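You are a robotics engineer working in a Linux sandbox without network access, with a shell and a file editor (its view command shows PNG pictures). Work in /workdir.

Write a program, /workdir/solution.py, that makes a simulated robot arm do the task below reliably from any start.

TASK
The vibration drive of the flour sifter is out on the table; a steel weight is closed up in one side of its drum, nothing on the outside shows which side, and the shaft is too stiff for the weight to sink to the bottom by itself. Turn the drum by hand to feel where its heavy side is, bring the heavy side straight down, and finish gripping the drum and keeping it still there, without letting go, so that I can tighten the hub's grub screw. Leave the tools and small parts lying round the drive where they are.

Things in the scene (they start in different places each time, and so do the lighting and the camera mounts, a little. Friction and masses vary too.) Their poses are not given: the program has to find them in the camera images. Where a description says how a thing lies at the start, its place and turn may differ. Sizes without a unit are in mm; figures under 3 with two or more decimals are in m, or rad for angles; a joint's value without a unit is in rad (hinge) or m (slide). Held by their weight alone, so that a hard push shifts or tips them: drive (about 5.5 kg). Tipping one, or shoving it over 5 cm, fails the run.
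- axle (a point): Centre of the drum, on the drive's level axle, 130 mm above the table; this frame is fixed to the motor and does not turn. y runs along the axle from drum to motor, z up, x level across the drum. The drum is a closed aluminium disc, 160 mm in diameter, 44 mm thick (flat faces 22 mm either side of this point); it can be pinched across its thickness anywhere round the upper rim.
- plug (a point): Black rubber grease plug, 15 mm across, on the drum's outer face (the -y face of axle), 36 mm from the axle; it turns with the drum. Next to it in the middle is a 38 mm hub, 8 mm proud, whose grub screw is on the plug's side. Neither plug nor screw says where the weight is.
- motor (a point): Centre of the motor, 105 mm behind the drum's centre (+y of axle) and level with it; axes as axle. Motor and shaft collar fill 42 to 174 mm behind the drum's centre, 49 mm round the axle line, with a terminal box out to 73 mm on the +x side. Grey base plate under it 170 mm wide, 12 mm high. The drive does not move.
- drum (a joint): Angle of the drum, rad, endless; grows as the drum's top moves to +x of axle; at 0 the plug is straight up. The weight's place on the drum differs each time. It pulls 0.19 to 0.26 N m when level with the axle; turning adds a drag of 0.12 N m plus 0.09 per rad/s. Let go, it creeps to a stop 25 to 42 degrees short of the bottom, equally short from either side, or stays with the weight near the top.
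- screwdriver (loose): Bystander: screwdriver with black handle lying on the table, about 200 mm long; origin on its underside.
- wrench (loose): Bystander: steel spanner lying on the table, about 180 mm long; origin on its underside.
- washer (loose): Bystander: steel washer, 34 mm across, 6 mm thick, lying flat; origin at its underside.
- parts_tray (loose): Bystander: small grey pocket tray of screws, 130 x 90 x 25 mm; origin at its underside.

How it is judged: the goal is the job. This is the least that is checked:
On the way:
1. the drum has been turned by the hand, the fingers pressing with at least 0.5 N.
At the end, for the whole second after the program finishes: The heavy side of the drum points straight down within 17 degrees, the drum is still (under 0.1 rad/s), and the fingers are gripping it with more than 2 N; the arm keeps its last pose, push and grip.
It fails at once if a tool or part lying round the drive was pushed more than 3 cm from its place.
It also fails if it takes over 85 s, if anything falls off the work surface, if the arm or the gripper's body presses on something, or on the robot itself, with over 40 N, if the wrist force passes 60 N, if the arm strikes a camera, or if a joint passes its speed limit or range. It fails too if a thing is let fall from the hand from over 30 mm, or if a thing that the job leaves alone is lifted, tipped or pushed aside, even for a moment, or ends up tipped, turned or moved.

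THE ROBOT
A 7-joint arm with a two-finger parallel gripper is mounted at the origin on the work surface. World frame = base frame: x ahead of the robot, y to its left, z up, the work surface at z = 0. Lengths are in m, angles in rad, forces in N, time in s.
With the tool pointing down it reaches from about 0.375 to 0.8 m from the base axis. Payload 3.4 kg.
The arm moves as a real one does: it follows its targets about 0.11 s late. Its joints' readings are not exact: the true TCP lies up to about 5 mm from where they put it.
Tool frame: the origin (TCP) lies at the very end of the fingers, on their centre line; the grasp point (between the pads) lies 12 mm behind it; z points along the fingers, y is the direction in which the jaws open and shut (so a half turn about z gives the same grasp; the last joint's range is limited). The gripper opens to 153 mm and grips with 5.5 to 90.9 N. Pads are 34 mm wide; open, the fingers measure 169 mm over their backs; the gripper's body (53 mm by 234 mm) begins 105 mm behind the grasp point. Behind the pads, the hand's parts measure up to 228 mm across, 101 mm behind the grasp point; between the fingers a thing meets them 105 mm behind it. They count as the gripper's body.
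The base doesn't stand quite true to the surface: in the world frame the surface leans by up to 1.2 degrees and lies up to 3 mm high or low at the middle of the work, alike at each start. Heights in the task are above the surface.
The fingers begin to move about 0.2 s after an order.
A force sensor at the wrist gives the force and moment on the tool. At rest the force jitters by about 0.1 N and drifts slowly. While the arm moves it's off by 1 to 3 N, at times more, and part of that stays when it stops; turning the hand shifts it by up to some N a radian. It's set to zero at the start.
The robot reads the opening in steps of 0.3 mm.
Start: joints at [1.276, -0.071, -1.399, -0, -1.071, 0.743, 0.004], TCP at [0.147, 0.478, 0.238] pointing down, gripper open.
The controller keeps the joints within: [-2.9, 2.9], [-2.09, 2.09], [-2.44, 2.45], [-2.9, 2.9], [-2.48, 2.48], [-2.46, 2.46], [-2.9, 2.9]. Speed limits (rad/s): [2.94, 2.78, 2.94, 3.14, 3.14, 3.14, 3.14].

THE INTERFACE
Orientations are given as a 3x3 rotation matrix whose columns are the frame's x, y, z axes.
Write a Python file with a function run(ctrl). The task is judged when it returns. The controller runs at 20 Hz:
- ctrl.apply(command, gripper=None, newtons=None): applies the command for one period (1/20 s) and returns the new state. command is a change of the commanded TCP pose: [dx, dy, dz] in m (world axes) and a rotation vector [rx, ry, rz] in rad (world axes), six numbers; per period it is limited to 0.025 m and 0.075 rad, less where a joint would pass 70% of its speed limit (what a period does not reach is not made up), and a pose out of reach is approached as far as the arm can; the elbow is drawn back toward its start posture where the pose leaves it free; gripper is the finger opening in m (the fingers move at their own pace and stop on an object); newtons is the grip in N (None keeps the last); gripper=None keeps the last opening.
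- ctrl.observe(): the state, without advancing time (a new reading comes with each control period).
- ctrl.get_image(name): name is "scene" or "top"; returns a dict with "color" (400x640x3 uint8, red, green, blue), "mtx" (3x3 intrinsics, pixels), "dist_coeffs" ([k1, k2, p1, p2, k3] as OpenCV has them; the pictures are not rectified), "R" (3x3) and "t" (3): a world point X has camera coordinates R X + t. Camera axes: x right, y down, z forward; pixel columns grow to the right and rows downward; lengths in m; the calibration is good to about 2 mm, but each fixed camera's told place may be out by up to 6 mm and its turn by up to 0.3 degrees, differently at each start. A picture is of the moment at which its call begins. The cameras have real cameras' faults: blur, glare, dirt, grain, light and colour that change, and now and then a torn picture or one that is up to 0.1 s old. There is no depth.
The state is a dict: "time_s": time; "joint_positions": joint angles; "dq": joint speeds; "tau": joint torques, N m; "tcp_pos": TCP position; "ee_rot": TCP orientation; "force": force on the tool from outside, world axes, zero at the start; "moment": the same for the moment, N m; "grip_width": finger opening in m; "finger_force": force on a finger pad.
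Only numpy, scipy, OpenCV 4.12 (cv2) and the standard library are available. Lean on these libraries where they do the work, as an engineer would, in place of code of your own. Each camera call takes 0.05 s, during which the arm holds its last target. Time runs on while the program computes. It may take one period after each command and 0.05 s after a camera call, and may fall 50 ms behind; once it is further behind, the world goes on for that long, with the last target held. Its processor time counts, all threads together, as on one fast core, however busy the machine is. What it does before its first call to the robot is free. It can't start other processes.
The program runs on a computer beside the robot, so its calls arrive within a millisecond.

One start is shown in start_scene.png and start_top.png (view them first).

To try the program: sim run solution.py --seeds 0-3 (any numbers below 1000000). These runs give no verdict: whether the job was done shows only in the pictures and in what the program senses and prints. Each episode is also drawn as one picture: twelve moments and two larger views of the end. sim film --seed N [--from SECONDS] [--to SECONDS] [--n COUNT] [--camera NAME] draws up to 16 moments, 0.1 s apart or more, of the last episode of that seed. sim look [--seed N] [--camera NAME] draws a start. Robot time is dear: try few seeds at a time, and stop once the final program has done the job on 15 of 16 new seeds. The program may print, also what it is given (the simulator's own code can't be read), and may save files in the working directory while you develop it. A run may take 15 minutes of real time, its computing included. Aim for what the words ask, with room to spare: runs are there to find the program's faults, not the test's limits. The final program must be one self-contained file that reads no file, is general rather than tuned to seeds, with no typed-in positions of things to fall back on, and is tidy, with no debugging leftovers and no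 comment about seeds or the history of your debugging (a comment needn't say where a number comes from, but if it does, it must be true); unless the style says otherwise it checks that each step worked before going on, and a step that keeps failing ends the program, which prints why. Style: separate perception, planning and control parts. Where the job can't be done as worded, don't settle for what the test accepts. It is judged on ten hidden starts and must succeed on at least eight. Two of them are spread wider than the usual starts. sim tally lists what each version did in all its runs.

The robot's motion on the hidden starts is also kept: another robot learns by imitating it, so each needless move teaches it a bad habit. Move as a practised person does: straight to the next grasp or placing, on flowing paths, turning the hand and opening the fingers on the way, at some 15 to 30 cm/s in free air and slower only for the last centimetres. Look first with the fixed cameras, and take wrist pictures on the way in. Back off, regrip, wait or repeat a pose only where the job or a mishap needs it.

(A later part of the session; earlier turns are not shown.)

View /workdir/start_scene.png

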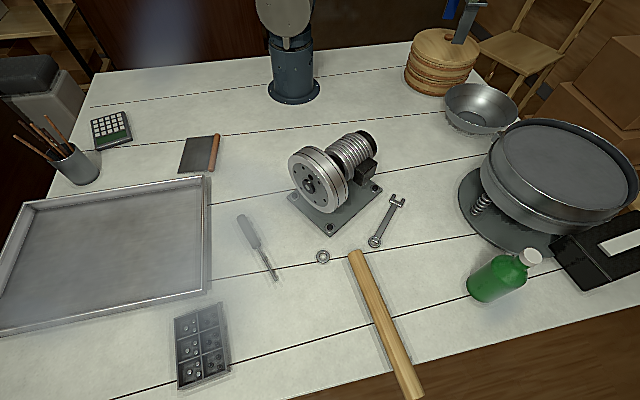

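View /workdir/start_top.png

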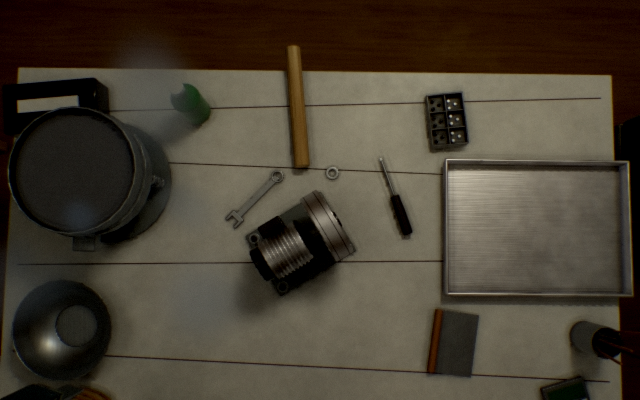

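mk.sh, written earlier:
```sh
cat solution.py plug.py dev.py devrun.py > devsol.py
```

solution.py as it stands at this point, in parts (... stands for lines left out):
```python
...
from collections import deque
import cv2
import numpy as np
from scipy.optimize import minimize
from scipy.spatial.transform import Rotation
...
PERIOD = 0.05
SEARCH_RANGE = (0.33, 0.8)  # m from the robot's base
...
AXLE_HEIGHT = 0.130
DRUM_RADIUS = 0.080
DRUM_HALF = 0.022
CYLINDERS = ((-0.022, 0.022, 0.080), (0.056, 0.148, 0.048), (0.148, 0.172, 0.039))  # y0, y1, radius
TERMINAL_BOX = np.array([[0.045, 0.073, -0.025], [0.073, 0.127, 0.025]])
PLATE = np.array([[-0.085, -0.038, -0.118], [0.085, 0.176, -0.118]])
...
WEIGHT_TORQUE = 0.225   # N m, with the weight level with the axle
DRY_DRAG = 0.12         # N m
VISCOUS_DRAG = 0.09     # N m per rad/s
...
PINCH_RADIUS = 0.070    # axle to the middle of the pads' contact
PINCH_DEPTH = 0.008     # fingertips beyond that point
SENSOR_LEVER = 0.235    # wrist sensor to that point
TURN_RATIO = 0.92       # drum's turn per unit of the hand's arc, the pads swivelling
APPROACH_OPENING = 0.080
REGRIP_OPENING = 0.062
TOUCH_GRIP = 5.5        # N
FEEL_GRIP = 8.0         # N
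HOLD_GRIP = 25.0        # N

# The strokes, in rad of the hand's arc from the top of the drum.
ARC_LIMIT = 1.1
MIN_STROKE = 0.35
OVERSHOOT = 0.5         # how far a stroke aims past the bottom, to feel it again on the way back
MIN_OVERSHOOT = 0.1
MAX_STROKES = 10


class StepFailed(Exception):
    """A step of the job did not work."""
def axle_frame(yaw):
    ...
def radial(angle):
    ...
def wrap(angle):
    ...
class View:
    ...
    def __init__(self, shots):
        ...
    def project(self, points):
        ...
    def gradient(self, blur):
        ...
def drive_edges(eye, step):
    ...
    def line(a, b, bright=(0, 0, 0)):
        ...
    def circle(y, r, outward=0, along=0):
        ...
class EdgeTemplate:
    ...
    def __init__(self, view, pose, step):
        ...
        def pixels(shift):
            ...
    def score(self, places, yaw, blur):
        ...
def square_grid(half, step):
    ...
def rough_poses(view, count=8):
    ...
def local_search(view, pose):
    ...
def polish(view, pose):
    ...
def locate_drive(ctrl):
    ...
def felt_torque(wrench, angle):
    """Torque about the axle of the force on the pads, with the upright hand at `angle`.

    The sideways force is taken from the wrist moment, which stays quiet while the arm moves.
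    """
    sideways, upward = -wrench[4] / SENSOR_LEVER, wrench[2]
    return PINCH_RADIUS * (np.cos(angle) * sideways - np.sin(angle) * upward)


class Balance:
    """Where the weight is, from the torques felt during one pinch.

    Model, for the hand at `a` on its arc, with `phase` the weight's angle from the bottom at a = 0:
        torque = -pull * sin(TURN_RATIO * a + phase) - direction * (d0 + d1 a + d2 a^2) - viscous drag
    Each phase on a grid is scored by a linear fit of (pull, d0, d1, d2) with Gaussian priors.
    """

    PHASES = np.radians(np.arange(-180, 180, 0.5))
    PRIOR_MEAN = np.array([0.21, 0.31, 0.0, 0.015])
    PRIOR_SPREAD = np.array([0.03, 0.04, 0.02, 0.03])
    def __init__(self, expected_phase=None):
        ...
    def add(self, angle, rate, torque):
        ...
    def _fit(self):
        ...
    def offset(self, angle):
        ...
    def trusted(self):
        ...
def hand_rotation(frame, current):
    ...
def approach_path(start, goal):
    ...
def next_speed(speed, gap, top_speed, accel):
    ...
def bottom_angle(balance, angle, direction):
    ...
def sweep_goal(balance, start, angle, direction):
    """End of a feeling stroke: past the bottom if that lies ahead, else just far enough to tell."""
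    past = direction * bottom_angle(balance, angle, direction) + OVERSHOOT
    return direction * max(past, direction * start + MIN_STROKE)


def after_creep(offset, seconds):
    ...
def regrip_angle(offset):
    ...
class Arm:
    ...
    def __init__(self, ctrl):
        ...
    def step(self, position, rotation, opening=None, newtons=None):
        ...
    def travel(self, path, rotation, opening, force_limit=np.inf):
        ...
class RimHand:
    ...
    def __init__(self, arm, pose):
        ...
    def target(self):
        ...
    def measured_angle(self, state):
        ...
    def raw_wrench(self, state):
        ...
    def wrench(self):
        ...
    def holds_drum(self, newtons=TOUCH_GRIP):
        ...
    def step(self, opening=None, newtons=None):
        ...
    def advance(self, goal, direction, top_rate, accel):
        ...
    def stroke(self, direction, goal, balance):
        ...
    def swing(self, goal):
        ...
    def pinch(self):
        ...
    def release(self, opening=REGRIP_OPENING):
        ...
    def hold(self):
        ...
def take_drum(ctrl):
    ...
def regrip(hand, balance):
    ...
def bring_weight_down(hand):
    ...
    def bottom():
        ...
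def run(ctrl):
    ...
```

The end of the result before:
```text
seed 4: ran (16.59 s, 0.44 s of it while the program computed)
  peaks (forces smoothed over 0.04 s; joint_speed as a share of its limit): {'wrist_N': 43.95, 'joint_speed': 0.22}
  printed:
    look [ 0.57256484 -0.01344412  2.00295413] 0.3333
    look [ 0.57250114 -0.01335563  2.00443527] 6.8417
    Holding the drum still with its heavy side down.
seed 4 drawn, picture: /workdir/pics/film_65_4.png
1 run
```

```bash
cd /workdir; sim run devsol.py --seeds 200-207 | grep -v drawn
```

```text
seed 200: ran (21.2 s, 0.25 s of it while the program computed)
  peaks (forces smoothed over 0.04 s; joint_speed as a share of its limit): {'wrist_N': 11.73, 'joint_speed': 0.22}
  printed:
      t 6.2 dir 1 to 1.04 offset 27 spread 9.7 drag 0.30 misfit 0.51 n 26
      t 7.2 dir -1 to 0.57 offset 0 spread 2.4 drag 0.31 misfit 0.44 n 38
    Holding the drum still with its heavy side down.
    RESULT T 7.5 err -2.6 (after 1 s -2.5) half -29 bottom 169 conf 1.5 1.4 1.3 grip 25 drive moved 1.4 mm pose [0.533 0.035 1.97 ]
seed 201: ran (25.16 s, 0.26 s of it while the program computed)
  peaks (forces smoothed over 0.04 s; joint_speed as a share of its limit): {'wrist_N': 14.06, 'joint_speed': 0.23}
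  printed:
      t 6.0 dir 1 to 1.10 offset -126 spread 10.5 drag 0.30 misfit 0.48 n 28
      t 9.8 dir 1 to 0.50 offset 27 spread 9.4 drag 0.30 misfit 0.48 n 31
      t 10.9 dir -1 to 0.07 offset 0 spread 1.7 drag 0.31 misfit 0.56 n 43
    Holding the drum still with its heavy side down.
    RESULT T 11.2 err -4.6 (after 1 s -4.6) half -37 bottom 191 conf 1.5 1.4 1.4 grip 25 drive moved 0.8 mm pose [0.501 0.022 2.152]
seed 202: ran (25.55 s, 0.25 s of it while the program computed)
  peaks (forces smoothed over 0.04 s; joint_speed as a share of its limit): {'wrist_N': 17.47, 'joint_speed': 0.25}
  printed:
      t 6.7 dir 1 to 1.10 offset -129 spread 9.5 drag 0.29 misfit 0.46 n 28
      t 10.3 dir 1 to 0.33 offset 27 spread 10.3 drag 0.32 misfit 0.29 n 27
      t 11.2 dir -1 to -0.08 offset -0 spread 1.6 drag 0.34 misfit 0.37 n 37
    Holding the drum still with its heavy side down.
    RESULT T 11.6 err -72.1 (after 1 s -73.1) half -0 bottom 246 conf 0.5 0.4 0.4 grip 25 drive moved 0.4 mm pose [ 0.509 -0.085  1.767]
seed 203: ran (20.97 s, 0.27 s of it while the program computed)
  peaks (forces smoothed over 0.04 s; joint_speed as a share of its limit): {'wrist_N': 13.21, 'joint_speed': 0.23}
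  printed:
      t 6.3 dir 1 to 1.10 offset 24 spread 10.4 drag 0.29 misfit 0.67 n 28
      t 7.0 dir -1 to 0.70 offset -0 spread 3.0 drag 0.31 misfit 0.65 n 36
    Holding the drum still with its heavy side down.
    RESULT T 7.4 err -1.1 (after 1 s -1.2) half -37 bottom 110 conf 0.7 0.6 0.7 grip 25 drive moved 0.8 mm pose [0.511 0.016 2.469]
seed 204: ran (22.28 s, 0.23 s of it while the program computed)
  peaks (forces smoothed over 0.04 s; joint_speed as a share of its limit): {'wrist_N': 15.82, 'joint_speed': 0.25}
  printed:
      t 5.3 dir 1 to 0.35 offset 146 spread 42.8 drag 0.31 misfit 0.32 n 8
      t 7.4 dir -1 to -1.03 offset -26 spread 4.1 drag 0.31 misfit 0.64 n 43
      t 8.2 dir 1 to -0.58 offset 0 spread 2.1 drag 0.31 misfit 0.62 n 53
    Holding the drum still with its heavy side down.
    RESULT T 8.6 err 44.6 (after 1 s 44.8) half -75 bottom 352 conf 0.4 0.3 0.4 grip 25 drive moved 2.6 mm pose [ 0.488 -0.054  1.85 ]
seed 205: ran (24.36 s, 0.26 s of it while the program computed)
  peaks (forces smoothed over 0.04 s; joint_speed as a share of its limit): {'wrist_N': 14.03, 'joint_speed': 0.22}
  printed:
      t 5.8 dir 1 to 1.10 offset -133 spread 11.7 drag 0.31 misfit 0.47 n 28
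      t 9.4 dir 1 to 0.23 offset 27 spread 8.0 drag 0.32 misfit 0.54 n 25
      t 10.1 dir -1 to -0.09 offset 0 spread 1.4 drag 0.36 misfit 0.55 n 32
    Holding the drum still with its heavy side down.
    RESULT T 10.4 err -0.9 (after 1 s -1.0) half 32 bottom 179 conf 1.3 1.3 1.3 grip 25 drive moved 0.7 mm pose [0.48  0.104 2.033]
seed 206: ran (21.26 s, 0.21 s of it while the program computed)
  peaks (forces smoothed over 0.04 s; joint_speed as a share of its limit): {'wrist_N': 12.26, 'joint_speed': 0.26}
  printed:
      t 6.2 dir 1 to 1.10 offset 23 spread 12.1 drag 0.31 misfit 0.54 n 28
      t 7.2 dir -1 to 0.57 offset -0 spread 2.5 drag 0.29 misfit 0.50 n 41
    Holding the drum still with its heavy side down.
    RESULT T 7.6 err -2.2 (after 1 s -2.8) half -28 bottom 183 conf 0.9 0.8 0.4 grip 25 drive moved 0.7 mm pose [ 0.46  -0.062  1.912]
seed 207: ran (25.42 s, 0.28 s of it while the program computed)
  peaks (forces smoothed over 0.04 s; joint_speed as a share of its limit): {'wrist_N': 13.72, 'joint_speed': 0.24}
  printed:
      t 6.2 dir 1 to 1.10 offset -115 spread 14.5 drag 0.32 misfit 0.61 n 28
      t 10.2 dir 1 to 0.62 offset 26 spread 9.0 drag 0.31 misfit 0.42 n 33
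      t 11.1 dir -1 to 0.13 offset 0 spread 1.7 drag 0.31 misfit 0.42 n 45
    Holding the drum still with its heavy side down.
    RESULT T 11.5 err -0.5 (after 1 s -0.4) half -37 bottom 186 conf 1.4 1.4 1.2 grip 25 drive moved 0.6 mm pose [ 0.512 -0.041  2.134]
8 run
```

```bash
cd /workdir; cat > face.py <<'E'
import pickle,sys,glob
from solution import *
rows=[]
for key in sys.argv[1:]:
    f=min(glob.glob('data/d_*'),key=lambda f:abs(int(f[7:-4])-int(key)))
    pose,sp,log,n,pics=pickle.load(open(f,'rb')); print(f,pose,sp)
    sc=[p[2] for p in pics if p[1]=='scene']; r=[]
    for g in (sc[:1],sc[-11:-7],sc[-7:-4],sc[-4:-1]):
        v=View(g); X,Z=np.meshgrid(np.linspace(-.085,.085,400),np.linspace(.085,-.085,400))
        uv=v.project(np.dstack([X,0*X-.024,Z])@axle_frame(sp[2]).T+np.r_[sp[:2],.13]).astype(np.float32)
        im=cv2.remap(v.image,uv[...,0],uv[...,1],cv2.INTER_CUBIC); im=cv2.cvtColor(cv2.normalize(im,None,0,255,cv2.NORM_MINMAX).astype(np.uint8),cv2.COLOR_GRAY2BGR)
        for a in range(0,360,30):
            cv2.putText(im,str(a),(int(188+175*np.sin(np.radians(a))),int(204-175*np.cos(np.radians(a)))),0,.4,(0,0,255))
        cv2.circle(im,(200,200),2,(0,0,255),-1); r.append(im)
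    rows.append(np.hstack(r))
cv2.imwrite('z.png',np.vstack(rows))
E
python3 face.py 5090 4880
```

View /workdir/z.png

```text
data/d_5089.pkl [ 0.50894044 -0.08507787  1.76693844] [ 0.51111512 -0.08634118  1.76013955]
data/d_4878.pkl [ 0.48782564 -0.05408884  1.84954433] [ 0.49110846 -0.05189315  1.85211514]
```

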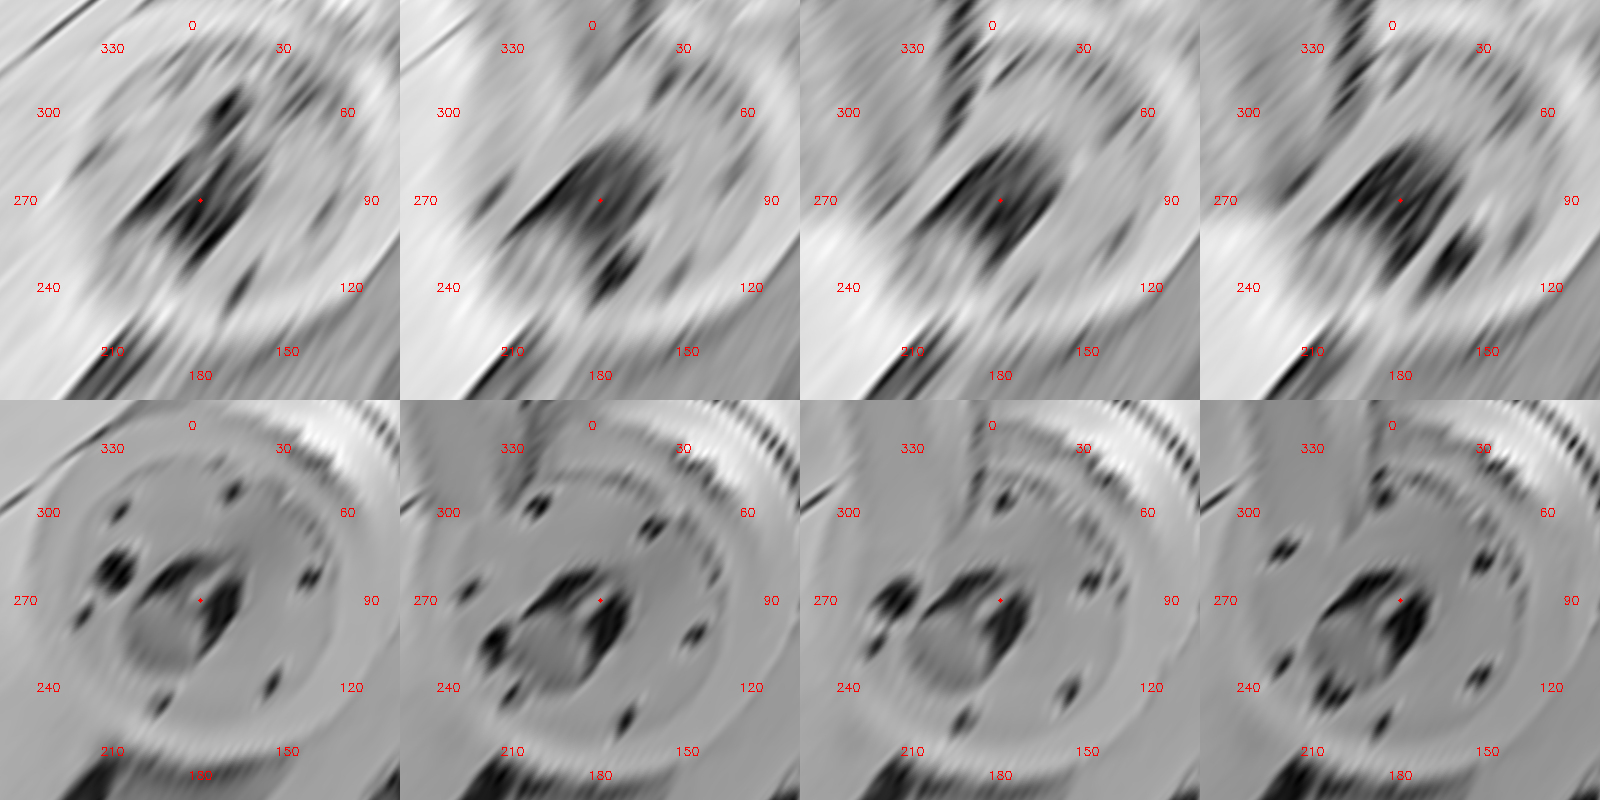

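```bash
cd /workdir; sim run devsol.py --seeds 208-215 | grep -v drawn
```

```text
seed 208: ran (20.89 s, 0.29 s of it while the program computed)
  peaks (forces smoothed over 0.04 s; joint_speed as a share of its limit): {'wrist_N': 10.87, 'joint_speed': 0.23}
  printed:
      t 6.2 dir 1 to 1.10 offset 23 spread 17.6 drag 0.31 misfit 0.44 n 28
      t 7.0 dir -1 to 0.77 offset -0 spread 3.8 drag 0.33 misfit 0.48 n 37
    Holding the drum still with its heavy side down.
    RESULT T 7.3 err 0.1 (after 1 s 0.1) half -40 bottom 128 conf 1.4 1.1 1.2 grip 25 drive moved 1.8 mm pose [0.53  0.017 2.017]
seed 209: ran (24.55 s, 0.25 s of it while the program computed)
  peaks (forces smoothed over 0.04 s; joint_speed as a share of its limit): {'wrist_N': 11.59, 'joint_speed': 0.24}
  printed:
      t 6.2 dir 1 to 1.10 offset -119 spread 12.1 drag 0.30 misfit 0.60 n 28
      t 9.6 dir 1 to 0.22 offset 26 spread 8.9 drag 0.32 misfit 0.50 n 22
      t 10.2 dir -1 to -0.10 offset -0 spread 1.5 drag 0.36 misfit 0.64 n 29
    Holding the drum still with its heavy side down.
    RESULT T 10.6 err -0.6 (after 1 s -0.7) half 26 bottom 130 conf 0.7 0.8 0.9 grip 25 drive moved 0.5 mm pose [0.476 0.016 1.675]
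seed 210: ran (27.06 s, 0.26 s of it while the program computed)
  peaks (forces smoothed over 0.04 s; joint_speed as a share of its limit): {'wrist_N': 13.74, 'joint_speed': 0.25}
  printed:
      t 6.7 dir 1 to 1.10 offset -132 spread 15.6 drag 0.31 misfit 0.57 n 28
      t 11.2 dir 1 to 0.93 offset 26 spread 9.9 drag 0.34 misfit 0.54 n 43
      t 12.7 dir -1 to 0.05 offset 0 spread 1.6 drag 0.27 misfit 0.54 n 66
    Holding the drum still with its heavy side down.
    RESULT T 13.1 err -7.7 (after 1 s -7.7) half -33 bottom 195 conf 0.4 0.8 0.3 grip 25 drive moved 1.0 mm pose [ 0.5   -0.081  1.905]
seed 211: ran (20.97 s, 0.23 s of it while the program computed)
  peaks (forces smoothed over 0.04 s; joint_speed as a share of its limit): {'wrist_N': 14.33, 'joint_speed': 0.24}
  printed:
      t 6.3 dir 1 to 1.10 offset 26 spread 11.3 drag 0.30 misfit 0.47 n 28
      t 7.0 dir -1 to 0.75 offset -1 spread 3.4 drag 0.33 misfit 0.49 n 35
    Holding the drum still with its heavy side down.
    RESULT T 7.4 err 4.8 (after 1 s 4.9) half -33 bottom 97 conf 1.7 1.7 1.5 grip 25 drive moved 1.6 mm pose [ 0.512 -0.023  2.407]
seed 212: ran (23.77 s, 0.23 s of it while the program computed)
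  peaks (forces smoothed over 0.04 s; joint_speed as a share of its limit): {'wrist_N': 10.55, 'joint_speed': 0.23}
  printed:
      t 6.0 dir 1 to 0.89 offset 27 spread 18.7 drag 0.30 misfit 0.51 n 22
      t 6.6 dir -1 to 0.63 offset -4 spread 5.1 drag 0.35 misfit 0.57 n 27
      t 7.5 dir -1 to 0.23 offset -26 spread 3.9 drag 0.35 misfit 0.53 n 38
      t 8.9 dir 1 to 1.10 offset 17 spread 3.8 drag 0.35 misfit 0.51 n 59
      t 9.8 dir -1 to 0.70 offset 0 spread 2.2 drag 0.35 misfit 0.63 n 70
    Holding the drum still with its heavy side down.
    RESULT T 10.2 err -10.6 (after 1 s -10.5) half -34 bottom 181 conf 1.2 1.0 0.5 grip 25 drive moved 1.4 mm pose [ 0.537 -0.03   1.948]
seed 213: ran (22.55 s, 0.25 s of it while the program computed)
  peaks (forces smoothed over 0.04 s; joint_speed as a share of its limit): {'wrist_N': 12.74, 'joint_speed': 0.24}
  printed:
      t 5.3 dir 1 to 0.35 offset 146 spread 62.6 drag 0.30 misfit 0.46 n 8
      t 7.5 dir -1 to -1.10 offset -24 spread 5.5 drag 0.29 misfit 0.53 n 45
      t 8.5 dir 1 to -0.59 offset 0 spread 2.1 drag 0.29 misfit 0.53 n 57
    Holding the drum still with its heavy side down.
    RESULT T 8.8 err -4.0 (after 1 s -4.0) half 29 bottom 193 conf 1.5 1.5 1.5 grip 25 drive moved 1.6 mm pose [ 0.507 -0.006  2.269]
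seed 214: ran (23.61 s, 0.26 s of it while the program computed)
  peaks (forces smoothed over 0.04 s; joint_speed as a share of its limit): {'wrist_N': 13.11, 'joint_speed': 0.24}
  printed:
      t 5.8 dir 1 to 0.85 offset 27 spread 16.9 drag 0.30 misfit 0.43 n 21
      t 6.4 dir -1 to 0.59 offset -5 spread 4.9 drag 0.35 misfit 0.56 n 26
      t 7.3 dir -1 to 0.20 offset -26 spread 4.1 drag 0.35 misfit 0.58 n 37
      t 8.8 dir 1 to 1.10 offset 19 spread 4.0 drag 0.35 misfit 0.53 n 59
      t 9.7 dir -1 to 0.72 offset 0 spread 2.6 drag 0.35 misfit 0.56 n 68
    Holding the drum still with its heavy side down.
    RESULT T 10.0 err -1.3 (after 1 s -1.2) half -36 bottom 127 conf 0.8 0.8 0.7 grip 25 drive moved 0.8 mm pose [0.433 0.089 1.841]
seed 215: ran (22.41 s, 0.26 s of it while the program computed)
  peaks (forces smoothed over 0.04 s; joint_speed as a share of its limit): {'wrist_N': 15.09, 'joint_speed': 0.22}
  printed:
      t 5.8 dir 1 to 0.88 offset 27 spread 21.9 drag 0.30 misfit 0.45 n 21
      t 6.5 dir -1 to 0.58 offset 0 spread 5.7 drag 0.33 misfit 0.50 n 28
      t 7.4 dir -1 to 0.16 offset -26 spread 3.2 drag 0.35 misfit 0.56 n 39
      t 8.4 dir 1 to 0.68 offset 0 spread 3.1 drag 0.35 misfit 0.57 n 51
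    Holding the drum still with its heavy side down.
    RESULT T 8.8 err -5.6 (after 1 s -5.7) half -40 bottom 121 conf 0.6 0.6 0.8 grip 25 drive moved 1.0 mm pose [0.548 0.029 1.675]
8 run
```

```bash
cd /workdir; python3 - <<'E'
s=open('solution.py').read()
def rep(a,b):
    global s
    assert s.count(a)==1,a
    s=s.replace(a,b)
rep('''    past = direction * bottom_angle(balance, angle, direction) + OVERSHOOT
''','''    doubt = min(balance.spread, 0.25)
    past = direction * bottom_angle(balance, angle, direction) + OVERSHOOT + doubt
''')
rep("OVERSHOOT = 0.5  ","OVERSHOOT = 0.45 ")
rep("[0.21, 0.31, 0.0, 0.015]","[0.21, 0.32, 0.0, 0.015]")
open('solution.py','w').write(s)
E
sh mk.sh; python3 face.py 5370 5000; sed -n '1,75p' solution.py
```

View /workdir/z.png

```text
data/d_5369.pkl [ 0.53688615 -0.03001076  1.94808651] [ 0.53787578 -0.02654116  1.94793276]
data/d_5000.pkl [ 0.49999781 -0.08083975  1.90453331] [ 0.49927894 -0.07617394  1.89668034]
"""Find the heavy side of the sifter drive's drum by feel, turn it down and hold it there.

The fixed cameras locate the drive. The upright hand pinches the rim lightly, so that the pads
can swivel on the drum, and rocks it along its arc. Shaft drag and pad friction change sign with
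the direction of turning and the weight's pull does not, so strokes both ways show where it is.
"""
from collections import deque

import cv2
import numpy as np
from scipy.optimize import minimize
from scipy.spatial.transform import Rotation

cv2.setNumThreads(1)

PERIOD = 0.05
SEARCH_RANGE = (0.33, 0.8)  # m from the robot's base

# The drive, in the axle frame (m).
AXLE_HEIGHT = 0.130
DRUM_RADIUS = 0.080
DRUM_HALF = 0.022
CYLINDERS = ((-0.022, 0.022, 0.080), (0.056, 0.148, 0.048), (0.148, 0.172, 0.039))  # y0, y1, radius
TERMINAL_BOX = np.array([[0.045, 0.073, -0.025], [0.073, 0.127, 0.025]])
PLATE = np.array([[-0.085, -0.038, -0.118], [0.085, 0.176, -0.118]])

# The drum's mechanics.
WEIGHT_TORQUE = 0.225   # N m, with the weight level with the axle
DRY_DRAG = 0.12         # N m
VISCOUS_DRAG = 0.09     # N m per rad/s

# The pinch.
PINCH_RADIUS = 0.070    # axle to the middle of the pads' contact
PINCH_DEPTH = 0.008     # fingertips beyond that point
SENSOR_LEVER = 0.235    # wrist sensor to that point
TURN_RATIO = 0.92       # drum's turn per unit of the hand's arc, the pads swivelling
APPROACH_OPENING = 0.080
REGRIP_OPENING = 0.062
TOUCH_GRIP = 5.5        # N
FEEL_GRIP = 8.0         # N
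HOLD_GRIP = 25.0        # N

# The strokes, in rad of the hand's arc from the top of the drum.
ARC_LIMIT = 1.1
MIN_STROKE = 0.35
OVERSHOOT = 0.45        # how far a stroke aims past the bottom, to feel it again on the way back
MIN_OVERSHOOT = 0.1
MAX_STROKES = 10


class StepFailed(Exception):
    """A step of the job did not work."""


def axle_frame(yaw):
    """Axes of the axle frame for an axle that runs along the heading `yaw`."""
    return Rotation.from_euler("z", yaw - np.pi / 2).as_matrix()


def radial(angle):
    """Unit vector of the axle frame, `angle` from straight up toward +x."""
    return np.array([np.sin(angle), 0.0, np.cos(angle)])


def wrap(angle):
    return (angle + np.pi) % (2 * np.pi) - np.pi


# ---------------------------------------------------------------- perception: the cameras

class View:
    """A fixed camera's picture: rectified, in log brightness so that lighting matters little."""

    def __init__(self, shots):
        shot = shots[0]
```

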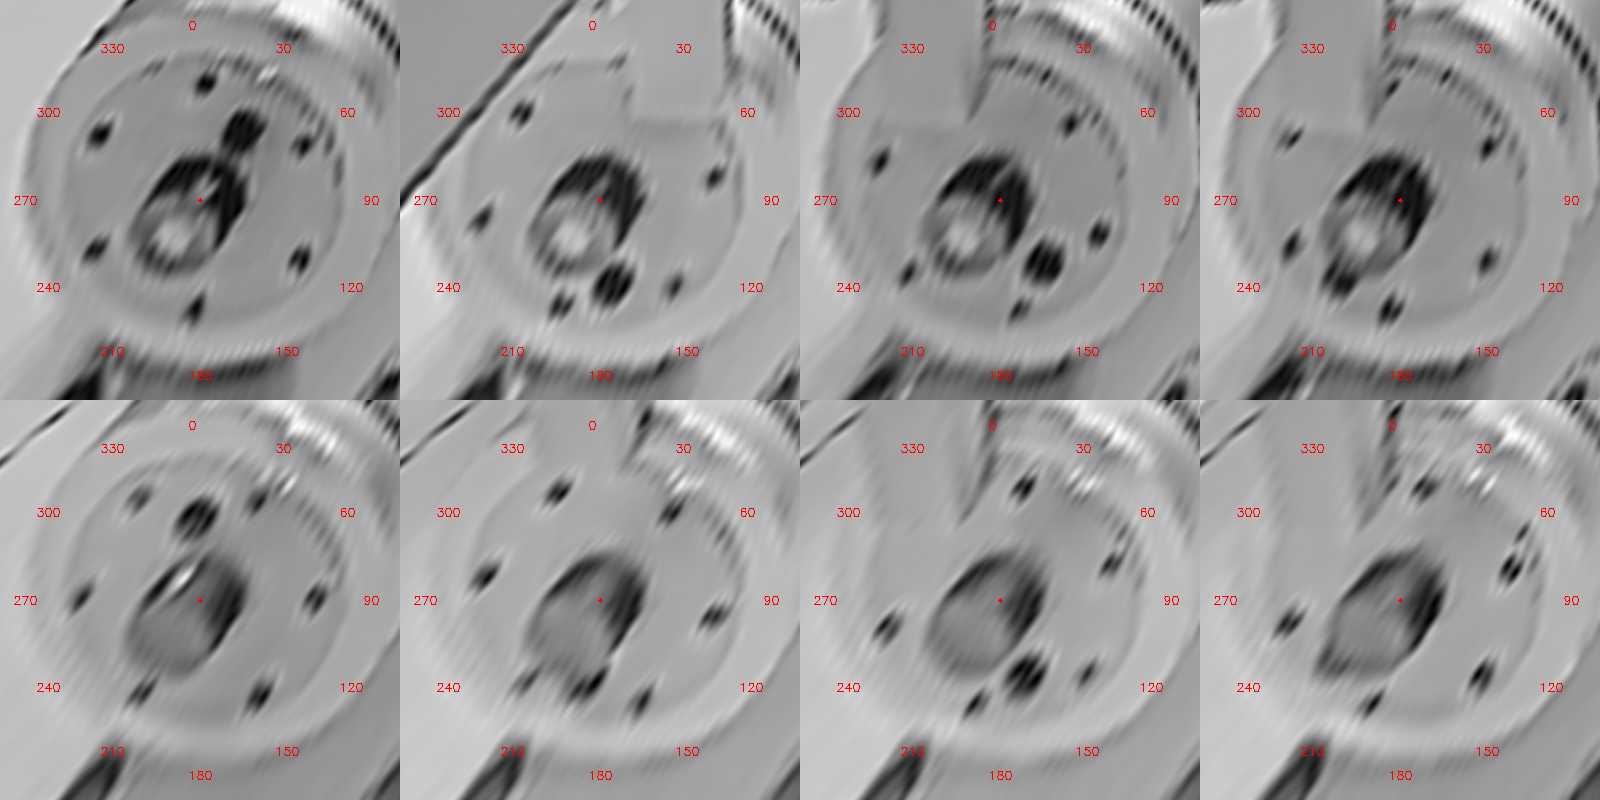

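```bash
cd /workdir; sim run devsol.py --seeds 300-315 | grep -v -e drawn -e printed
```

```text
seed 300: ran (25.83 s, 0.28 s of it while the program computed)
  peaks (forces smoothed over 0.04 s; joint_speed as a share of its limit): {'wrist_N': 14.31, 'joint_speed': 0.22}
      t 6.5 dir 1 to 1.10 offset -105 spread 12.2 drag 0.32 misfit 0.42 n 28
      t 10.4 dir 1 to 0.64 offset 32 spread 8.6 drag 0.31 misfit 0.43 n 33
      t 11.5 dir -1 to 0.08 offset 0 spread 1.6 drag 0.32 misfit 0.47 n 48
    Holding the drum still with its heavy side down.
    RESULT T 11.9 err 1.1 (after 1 s 1.1) half -32 bottom 131 conf 1.6 1.7 1.6 grip 25 drive moved 1.8 mm pose [0.584 0.008 2.438]
seed 301: ran (22.5 s, 0.25 s of it while the program computed)
  peaks (forces smoothed over 0.04 s; joint_speed as a share of its limit): {'wrist_N': 13.99, 'joint_speed': 0.23}
      t 5.3 dir 1 to 0.35 offset 142 spread 33.3 drag 0.32 misfit 0.37 n 8
      t 7.5 dir -1 to -1.10 offset -14 spread 10.9 drag 0.34 misfit 0.53 n 45
      t 8.5 dir 1 to -0.67 offset 0 spread 2.8 drag 0.33 misfit 0.55 n 56
    Holding the drum still with its heavy side down.
    RESULT T 8.8 err -3.6 (after 1 s -3.4) half 34 bottom 233 conf 1.1 1.3 1.1 grip 25 drive moved 0.8 mm pose [0.518 0.019 2.003]
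seed 302: ran (21.26 s, 0.21 s of it while the program computed)
  peaks (forces smoothed over 0.04 s; joint_speed as a share of its limit): {'wrist_N': 11.59, 'joint_speed': 0.24}
      t 6.6 dir 1 to 1.10 offset 12 spread 13.9 drag 0.32 misfit 0.43 n 28
      t 7.3 dir -1 to 0.74 offset 0 spread 3.4 drag 0.30 misfit 0.46 n 36
    Holding the drum still with its heavy side down.
    RESULT T 7.7 err 3.6 (after 1 s 3.7) half -35 bottom 78 conf 1.6 1.5 1.5 grip 25 drive moved 0.9 mm pose [ 0.521 -0.034  2.298]
seed 303: ran (21.05 s, 0.25 s of it while the program computed)
  peaks (forces smoothed over 0.04 s; joint_speed as a share of its limit): {'wrist_N': 12.0, 'joint_speed': 0.23}
      t 6.3 dir 1 to 0.87 offset 37 spread 13.9 drag 0.31 misfit 0.45 n 21
      t 7.0 dir -1 to 0.59 offset 0 spread 4.0 drag 0.38 misfit 0.55 n 27
    Holding the drum still with its heavy side down.
    RESULT T 7.3 err -4.2 (after 1 s -4.3) half -38 bottom 86 conf 1.4 1.0 1.1 grip 25 drive moved 3.5 mm pose [ 0.549 -0.05   2.313]
seed 304: ran (23.5 s, 0.25 s of it while the program computed)
  peaks (forces smoothed over 0.04 s; joint_speed as a share of its limit): {'wrist_N': 15.02, 'joint_speed': 0.22}
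      t 5.8 dir 1 to 0.91 offset 41 spread 66.7 drag 0.30 misfit 0.52 n 22
      t 6.6 dir -1 to 0.58 offset -2 spread 37.2 drag 0.36 misfit 0.61 n 30
      t 7.3 dir -1 to 0.21 offset -27 spread 3.5 drag 0.39 misfit 0.68 n 39
      t 8.8 dir 1 to 1.10 offset 19 spread 3.1 drag 0.38 misfit 0.83 n 60
      t 9.6 dir -1 to 0.76 offset 0 spread 2.7 drag 0.38 misfit 0.82 n 68
    Holding the drum still with its heavy side down.
    RESULT T 9.9 err -1.7 (after 1 s -1.8) half -39 bottom 110 conf 0.6 0.5 0.5 grip 25 drive moved 1.6 mm pose [0.551 0.049 1.672]
seed 305: ran (21.85 s, 0.25 s of it while the program computed)
  peaks (forces smoothed over 0.04 s; joint_speed as a share of its limit): {'wrist_N': 13.26, 'joint_speed': 0.23}
      t 4.9 dir 1 to 0.35 offset 162 spread 75.9 drag 0.31 misfit 0.39 n 8
      t 7.1 dir -1 to -1.07 offset -28 spread 4.8 drag 0.27 misfit 0.52 n 45
      t 7.9 dir 1 to -0.70 offset 2 spread 3.3 drag 0.28 misfit 0.61 n 54
    Holding the drum still with its heavy side down.
    RESULT T 8.2 err 2.5 (after 1 s 2.4) half 39 bottom 253 conf 1.4 1.4 1.3 grip 25 drive moved 0.9 mm pose [0.488 0.046 2.137]
seed 306: ran (25.58 s, 0.23 s of it while the program computed)
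  peaks (forces smoothed over 0.04 s; joint_speed as a share of its limit): {'wrist_N': 12.95, 'joint_speed': 0.22}
      t 6.4 dir 1 to 1.10 offset -108 spread 11.7 drag 0.32 misfit 0.40 n 28
      t 10.2 dir 1 to 0.57 offset 33 spread 9.2 drag 0.31 misfit 0.44 n 31
      t 11.3 dir -1 to 0.08 offset 0 spread 1.6 drag 0.33 misfit 0.44 n 44
    Holding the drum still with its heavy side down.
    RESULT T 11.6 err -2.6 (after 1 s -2.6) half -37 bottom 169 conf 1.5 1.5 1.5 grip 25 drive moved 0.2 mm pose [0.517 0.053 2.101]
seed 307: ran (20.58 s, 0.23 s of it while the program computed)
  peaks (forces smoothed over 0.04 s; joint_speed as a share of its limit): {'wrist_N': 10.25, 'joint_speed': 0.23}
      t 5.7 dir 1 to 1.10 offset 18 spread 20.1 drag 0.32 misfit 0.47 n 28
      t 6.6 dir -1 to 0.69 offset -0 spread 3.5 drag 0.31 misfit 0.49 n 39
    Holding the drum still with its heavy side down.
    RESULT T 7.0 err -2.8 (after 1 s -2.8) half -36 bottom 146 conf 1.5 1.3 1.4 grip 25 drive moved 1.3 mm pose [0.47  0.089 2.299]
seed 308: ran (21.42 s, 0.28 s of it while the program computed)
  peaks (forces smoothed over 0.04 s; joint_speed as a share of its limit): {'wrist_N': 10.17, 'joint_speed': 0.26}
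      t 6.5 dir 1 to 1.10 offset 26 spread 20.6 drag 0.32 misfit 0.41 n 28
      t 7.4 dir -1 to 0.66 offset -0 spread 3.6 drag 0.33 misfit 0.44 n 39
    Holding the drum still with its heavy side down.
    RESULT T 7.8 err -0.1 (after 1 s -0.2) half -38 bottom 102 conf 0.8 0.6 0.7 grip 25 drive moved 1.5 mm pose [ 0.491 -0.112  1.928]
seed 309: ran (26.02 s, 0.28 s of it while the program computed)
  peaks (forces smoothed over 0.04 s; joint_speed as a share of its limit): {'wrist_N': 18.98, 'joint_speed': 0.24}
      t 6.6 dir 1 to 1.10 offset -116 spread 9.5 drag 0.30 misfit 0.39 n 28
      t 10.5 dir 1 to 0.57 offset 34 spread 10.8 drag 0.32 misfit 0.41 n 31
      t 11.7 dir -1 to -0.04 offset 0 spread 1.6 drag 0.33 misfit 0.42 n 48
    Holding the drum still with its heavy side down.
    RESULT T 12.0 err -2.9 (after 1 s -2.8) half 31 bottom 183 conf 1.1 0.8 1.3 grip 25 drive moved 0.3 mm pose [ 0.508 -0.047  2.053]
seed 310: ran (22.57 s, 0.22 s of it while the program computed)
  peaks (forces smoothed over 0.04 s; joint_speed as a share of its limit): {'wrist_N': 13.37, 'joint_speed': 0.22}
      t 5.3 dir 1 to 0.35 offset 38 spread 43.8 drag 0.32 misfit 0.38 n 8
      t 7.5 dir -1 to -1.10 offset -27 spread 4.7 drag 0.28 misfit 0.57 n 45
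      t 8.5 dir 1 to -0.57 offset -0 spread 2.0 drag 0.28 misfit 0.56 n 58
    Holding the drum still with its heavy side down.
    RESULT T 8.9 err -1.1 (after 1 s -1.1) half 31 bottom 239 conf 1.6 1.6 1.6 grip 25 drive moved 0.2 mm pose [0.544 0.048 2.224]
seed 311: ran (22.22 s, 0.28 s of it while the program computed)
  peaks (forces smoothed over 0.04 s; joint_speed as a share of its limit): {'wrist_N': 15.52, 'joint_speed': 0.23}
      t 5.5 dir 1 to 0.35 offset 165 spread 46.9 drag 0.32 misfit 0.21 n 8
      t 7.5 dir -1 to -0.92 offset -27 spread 3.2 drag 0.28 misfit 0.65 n 41
      t 8.2 dir 1 to -0.56 offset 0 spread 2.7 drag 0.29 misfit 0.67 n 48
    Holding the drum still with its heavy side down.
    RESULT T 8.5 err 7.4 (after 1 s 7.4) half 39 bottom 229 conf 1.1 1.1 1.1 grip 25 drive moved 2.2 mm pose [ 0.578 -0.067  2.386]
seed 312: ran (22.7 s, 0.25 s of it while the program computed)
  peaks (forces smoothed over 0.04 s; joint_speed as a share of its limit): {'wrist_N': 11.25, 'joint_speed': 0.25}
      t 5.2 dir 1 to 0.35 offset 140 spread 50.6 drag 0.31 misfit 0.30 n 8
      t 7.5 dir -1 to -1.10 offset -21 spread 6.9 drag 0.33 misfit 0.52 n 45
      t 8.6 dir 1 to -0.48 offset 0 spread 1.6 drag 0.31 misfit 0.55 n 61
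    Holding the drum still with its heavy side down.
    RESULT T 8.9 err 17.3 (after 1 s 17.3) half 31 bottom 239 conf 0.3 0.6 0.4 grip 25 drive moved 0.8 mm pose [ 0.469 -0.024  1.684]
seed 313: ran (22.83 s, 0.28 s of it while the program computed)
  peaks (forces smoothed over 0.04 s; joint_speed as a share of its limit): {'wrist_N': 14.53, 'joint_speed': 0.23}
      t 5.6 dir 1 to 0.51 offset 47 spread 55.8 drag 0.30 misfit 0.48 n 12
      t 7.9 dir -1 to -1.00 offset -27 spread 4.1 drag 0.28 misfit 0.43 n 51
      t 8.8 dir 1 to -0.55 offset 0 spread 2.3 drag 0.28 misfit 0.44 n 62
    Holding the drum still with its heavy side down.
    RESULT T 9.1 err 3.9 (after 1 s 3.9) half 33 bottom 218 conf 0.8 1.2 1.0 grip 25 drive moved 1.6 mm pose [ 0.56  -0.045  2.008]
seed 314: ran (22.01 s, 0.26 s of it while the program computed)
  peaks (forces smoothed over 0.04 s; joint_speed as a share of its limit): {'wrist_N': 12.57, 'joint_speed': 0.23}
      t 5.0 dir 1 to 0.35 offset 148 spread 53.4 drag 0.31 misfit 0.32 n 8
      t 7.2 dir -1 to -1.10 offset -16 spread 8.7 drag 0.31 misfit 0.51 n 45
      t 8.1 dir 1 to -0.69 offset 0 spread 2.8 drag 0.30 misfit 0.50 n 55
    Holding the drum still with its heavy side down.
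    RESULT T 8.4 err -2.2 (after 1 s -2.2) half 35 bottom 233 conf 0.9 0.9 0.9 grip 25 drive moved 0.0 mm pose [0.496 0.043 2.128]
seed 315: ran (21.43 s, 0.28 s of it while the program computed)
  peaks (forces smoothed over 0.04 s; joint_speed as a share of its limit): {'wrist_N': 12.0, 'joint_speed': 0.23}
      t 6.6 dir 1 to 1.10 offset 21 spread 12.3 drag 0.31 misfit 0.38 n 28
      t 7.5 dir -1 to 0.70 offset -0 spread 3.0 drag 0.31 misfit 0.39 n 38
    Holding the drum still with its heavy side down.
    RESULT T 7.8 err 3.2 (after 1 s 3.2) half -32 bottom 109 conf 0.3 0.2 0.2 grip 25 drive moved 1.0 mm pose [ 0.561 -0.058  2.225]
16 run
```

```bash
cd /workdir; python3 face.py 4690 5610; cat > mv.py <<'E'
import pickle,glob,os
from solution import *
for f in sorted(glob.glob('data/d_*'),key=os.path.getmtime)[-16:]:
    pose,sp,log,n,pics=pickle.load(open(f,'rb')); sc=[p[2] for p in pics if p[1]=='scene']
    a,b=View(sc[:1]),View(sc[-4:]); A=axle_frame(sp[2])
    X,Y=np.meshgrid(np.arange(.04,.1,.001),np.arange(-.05,.19,.001))
    uv=a.project(np.dstack([X,Y,0*X-.118])@A.T+np.r_[sp[:2],.13]).astype(np.float32)
    I,J=(cv2.remap(cv2.GaussianBlur(v.image,(0,0),.8)-cv2.GaussianBlur(v.image,(0,0),3),uv[...,0],uv[...,1],cv2.INTER_CUBIC) for v in (a,b))
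    W=cv2.findTransformECC(I,J,np.eye(2,3,dtype=np.float32),cv2.MOTION_TRANSLATION)[1]
    print(pose.round(3),'plate shift mm',W[:,2].round(1),'peak N in job %.0f'%max(np.linalg.norm(l['force']) for l in log[:n]))
E
python3 mv.py; sim run solution.py --seeds 312
```

View /workdir/z.png

```text
data/d_4692.pkl [ 0.46917521 -0.02427277  1.68411816] [ 0.47159993 -0.02104734  1.68045501]
data/d_5610.pkl [ 0.56104688 -0.05825825  2.22500699] [ 0.56669133 -0.05596075  2.22669996]
[ 0.521 -0.034  2.298] plate shift mm [-0.1  0.4] peak N in job 12
[0.518 0.019 2.003] plate shift mm [ 0.1 -0.2] peak N in job 12
[ 0.549 -0.05   2.313] plate shift mm [-2.2 -1.3] peak N in job 12
[0.584 0.008 2.438] plate shift mm [-0.6 -0.3] peak N in job 13
[0.488 0.046 2.137] plate shift mm [0.1 0.2] peak N in job 12
[0.551 0.049 1.672] plate shift mm [-0.6 -0.6] peak N in job 10
[0.47  0.089 2.299] plate shift mm [-0.8  0.1] peak N in job 11
[0.517 0.053 2.101] plate shift mm [-0.  -0.2] peak N in job 11
[ 0.491 -0.112  1.928] plate shift mm [-0.8 -1.4] peak N in job 12
[0.544 0.048 2.224] plate shift mm [-0.   0.4] peak N in job 12
[ 0.508 -0.047  2.053] plate shift mm [ 0.1 -0.1] peak N in job 12
[ 0.578 -0.067  2.386] plate shift mm [0.6 0.4] peak N in job 12
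[ 0.56  -0.045  2.008] plate shift mm [0.9 0.8] peak N in job 9
[ 0.469 -0.024  1.684] plate shift mm [-1.1 -1.2] peak N in job 9
[0.496 0.043 2.128] plate shift mm [ 0.1 -0.1] peak N in job 10
[ 0.561 -0.058  2.225] plate shift mm [-0.4  0.4] peak N in job 12
seed 312: ran (10.25 s, 0.25 s of it while the program computed)
  peaks (forces smoothed over 0.04 s; joint_speed as a share of its limit): {'wrist_N': 9.43, 'joint_speed': 0.25}
  printed:
    Holding the drum still with its heavy side down.
seed 312 drawn, picture: /workdir/pics/film_98_312.png
1 run
```

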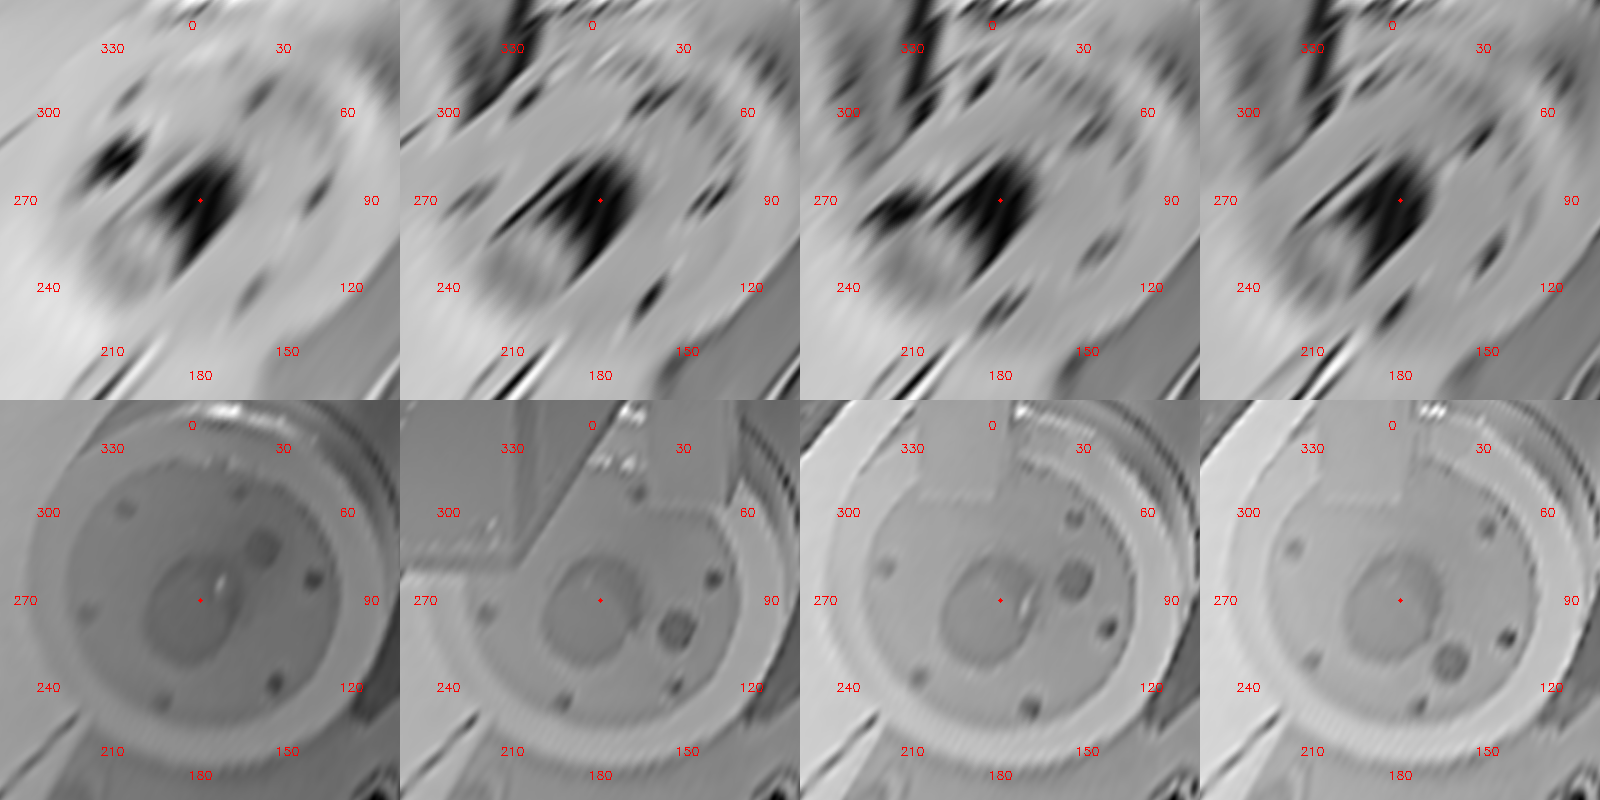

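```bash
cd /workdir; cat >> mv.py <<'E'
    I,J=((cv2.GaussianBlur(v.image,(0,0),.8)-cv2.GaussianBlur(v.image,(0,0),3)) for v in (a,b))
    x,y=uv.reshape(-1,2).mean(0).astype(int)
    sh=lambda s:cv2.findTransformECC(I[s].copy(),J[s].copy(),np.eye(2,3,dtype=np.float32),cv2.MOTION_TRANSLATION)[1][:,2].round(2)
    print('      px shift: drive',sh(np.s_[y-5:y+35,x-35:x+15]),'background L',sh(np.s_[150:390,20:220]),'R',sh(np.s_[130:330,460:630]))
E
python3 mv.py | sed -n '1,18p'; sim tally solution.py; python3 -m pyflakes solution.py 2>&1 | head -3; grep -n -i -E "seed|pickle|open\(" solution.py
```

View /workdir/pics/film_98_312.png

```text
[ 0.521 -0.034  2.298] plate shift mm [-0.1  0.4] peak N in job 12
      px shift: drive [-0.07 -0.08] background L [0.04 0.  ] R [-0.05  0.02]
[0.518 0.019 2.003] plate shift mm [ 0.1 -0.2] peak N in job 12
      px shift: drive [ 0.02 -0.  ] background L [0.01 0.  ] R [ 0.01 -0.01]
[ 0.549 -0.05   2.313] plate shift mm [-2.2 -1.3] peak N in job 12
      px shift: drive [-1.6  -0.27] background L [0.01 0.02] R [ 0. -0.]
[0.584 0.008 2.438] plate shift mm [-0.6 -0.3] peak N in job 13
      px shift: drive [-0.56 -0.2 ] background L [ 0.09 -0.02] R [ 0.01 -0.  ]
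[0.488 0.046 2.137] plate shift mm [0.1 0.2] peak N in job 12
      px shift: drive [ 0.08 -0.04] background L [0.02 0.  ] R [ 0.03 -0.01]
[0.551 0.049 1.672] plate shift mm [-0.6 -0.6] peak N in job 10
      px shift: drive [-0.17 -0.3 ] background L [ 0.   -0.01] R [0.01 0.  ]
[0.47  0.089 2.299] plate shift mm [-0.8  0.1] peak N in job 11
      px shift: drive [-0.39 -0.16] background L [0.02 0.01] R [-0.03  0.02]
[0.517 0.053 2.101] plate shift mm [-0.  -0.2] peak N in job 11
      px shift: drive [-0.06 -0.03] background L [0.05 0.  ] R [-0.01  0.01]
[ 0.491 -0.112  1.928] plate shift mm [-0.8 -1.4] peak N in job 12
      px shift: drive [-0.73  0.02] background L [0.03 0.01] R [ 0.01 -0.01]
version 1, cap.py: 44 runs, on seeds 0-11,100-131; peak wrist force 0 N, highest fall 0 mm, largest shift of a thing to be left alone 0 mm
version 2, e1.py: 2 runs, on seeds 0-1; peak wrist force 14 N, highest fall 0 mm, largest shift of a thing to be left alone 0 mm
version 3, e2.py: 2 runs, on seeds 1-2; peak wrist force 15 N, highest fall 0 mm, largest shift of a thing to be left alone 0 mm
version 4, e3.py: 8 runs, on seeds 0-7; peak wrist force 16 N, highest fall 0 mm, largest shift of a thing to be left alone 0 mm
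version 5, devsol.py: 4 runs, on seeds 0-3; peak wrist force 0 N, highest fall 0 mm, largest shift of a thing to be left alone 0 mm
version 6, devsol.py: 4 runs, on seeds 0-3; peak wrist force 16 N, highest fall 0 mm, largest shift of a thing to be left alone 0 mm
version 7, miss.py: 1 runs, on seeds 4; peak wrist force 44 N, highest fall 0 mm, largest shift of a thing to be left alone 0 mm
version 8, devsol.py: 16 runs, on seeds 200-215; peak wrist force 18 N, highest fall 0 mm, largest shift of a thing to be left alone 0 mm
version 9, devsol.py: 16 runs, on seeds 300-315; peak wrist force 19 N, highest fall 0 mm, largest shift of a thing to be left alone 0 mm
version 10, solution.py as it stands: 1 runs, on seeds 312; peak wrist force 9 N, highest fall 0 mm, largest shift of a thing to be left alone 0 mm
```

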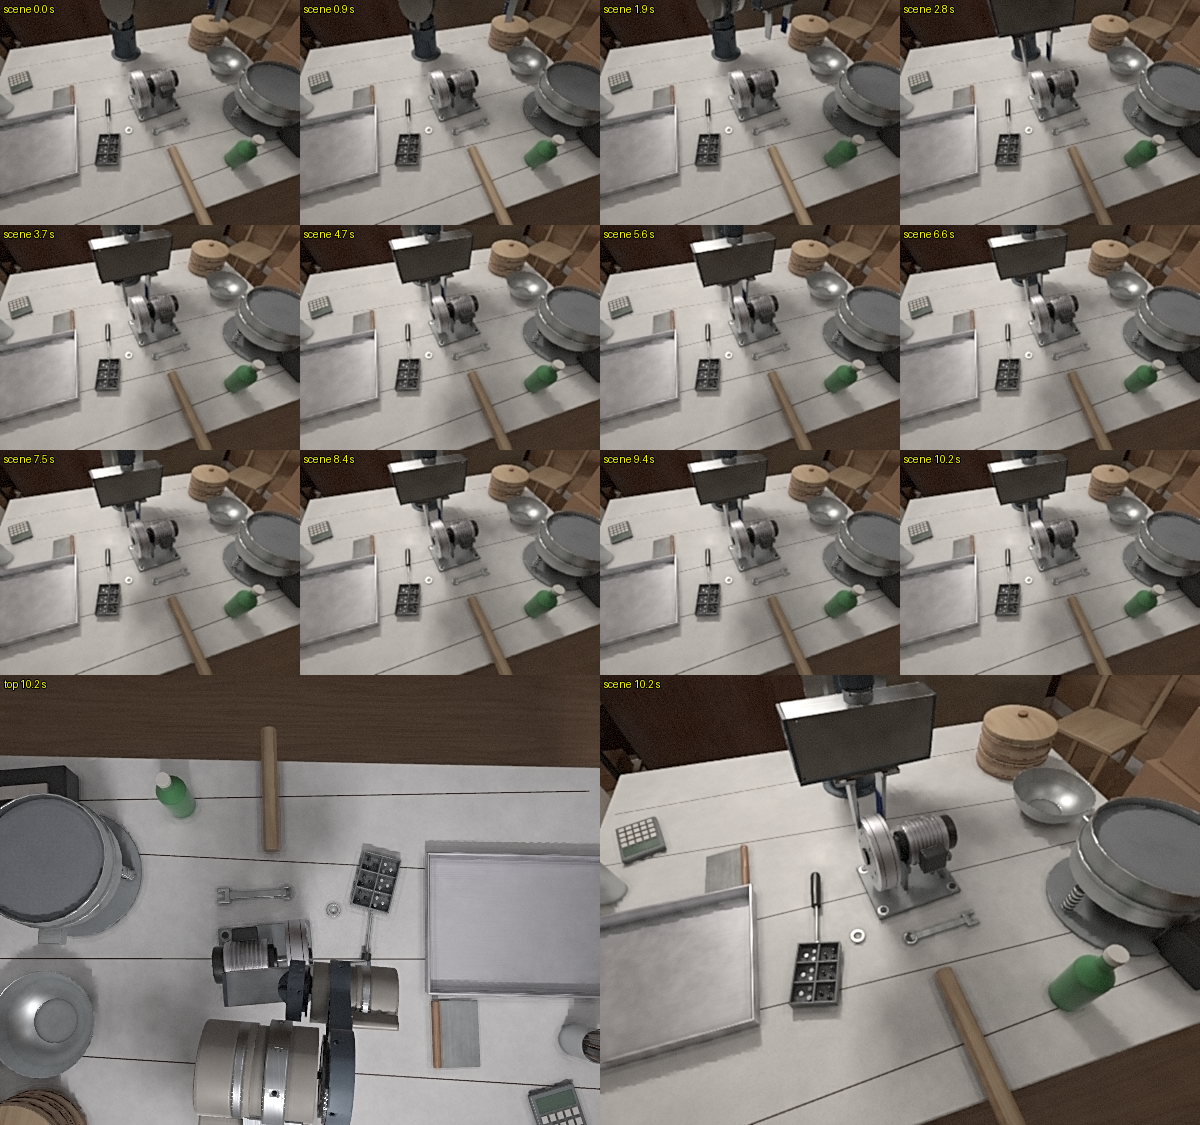

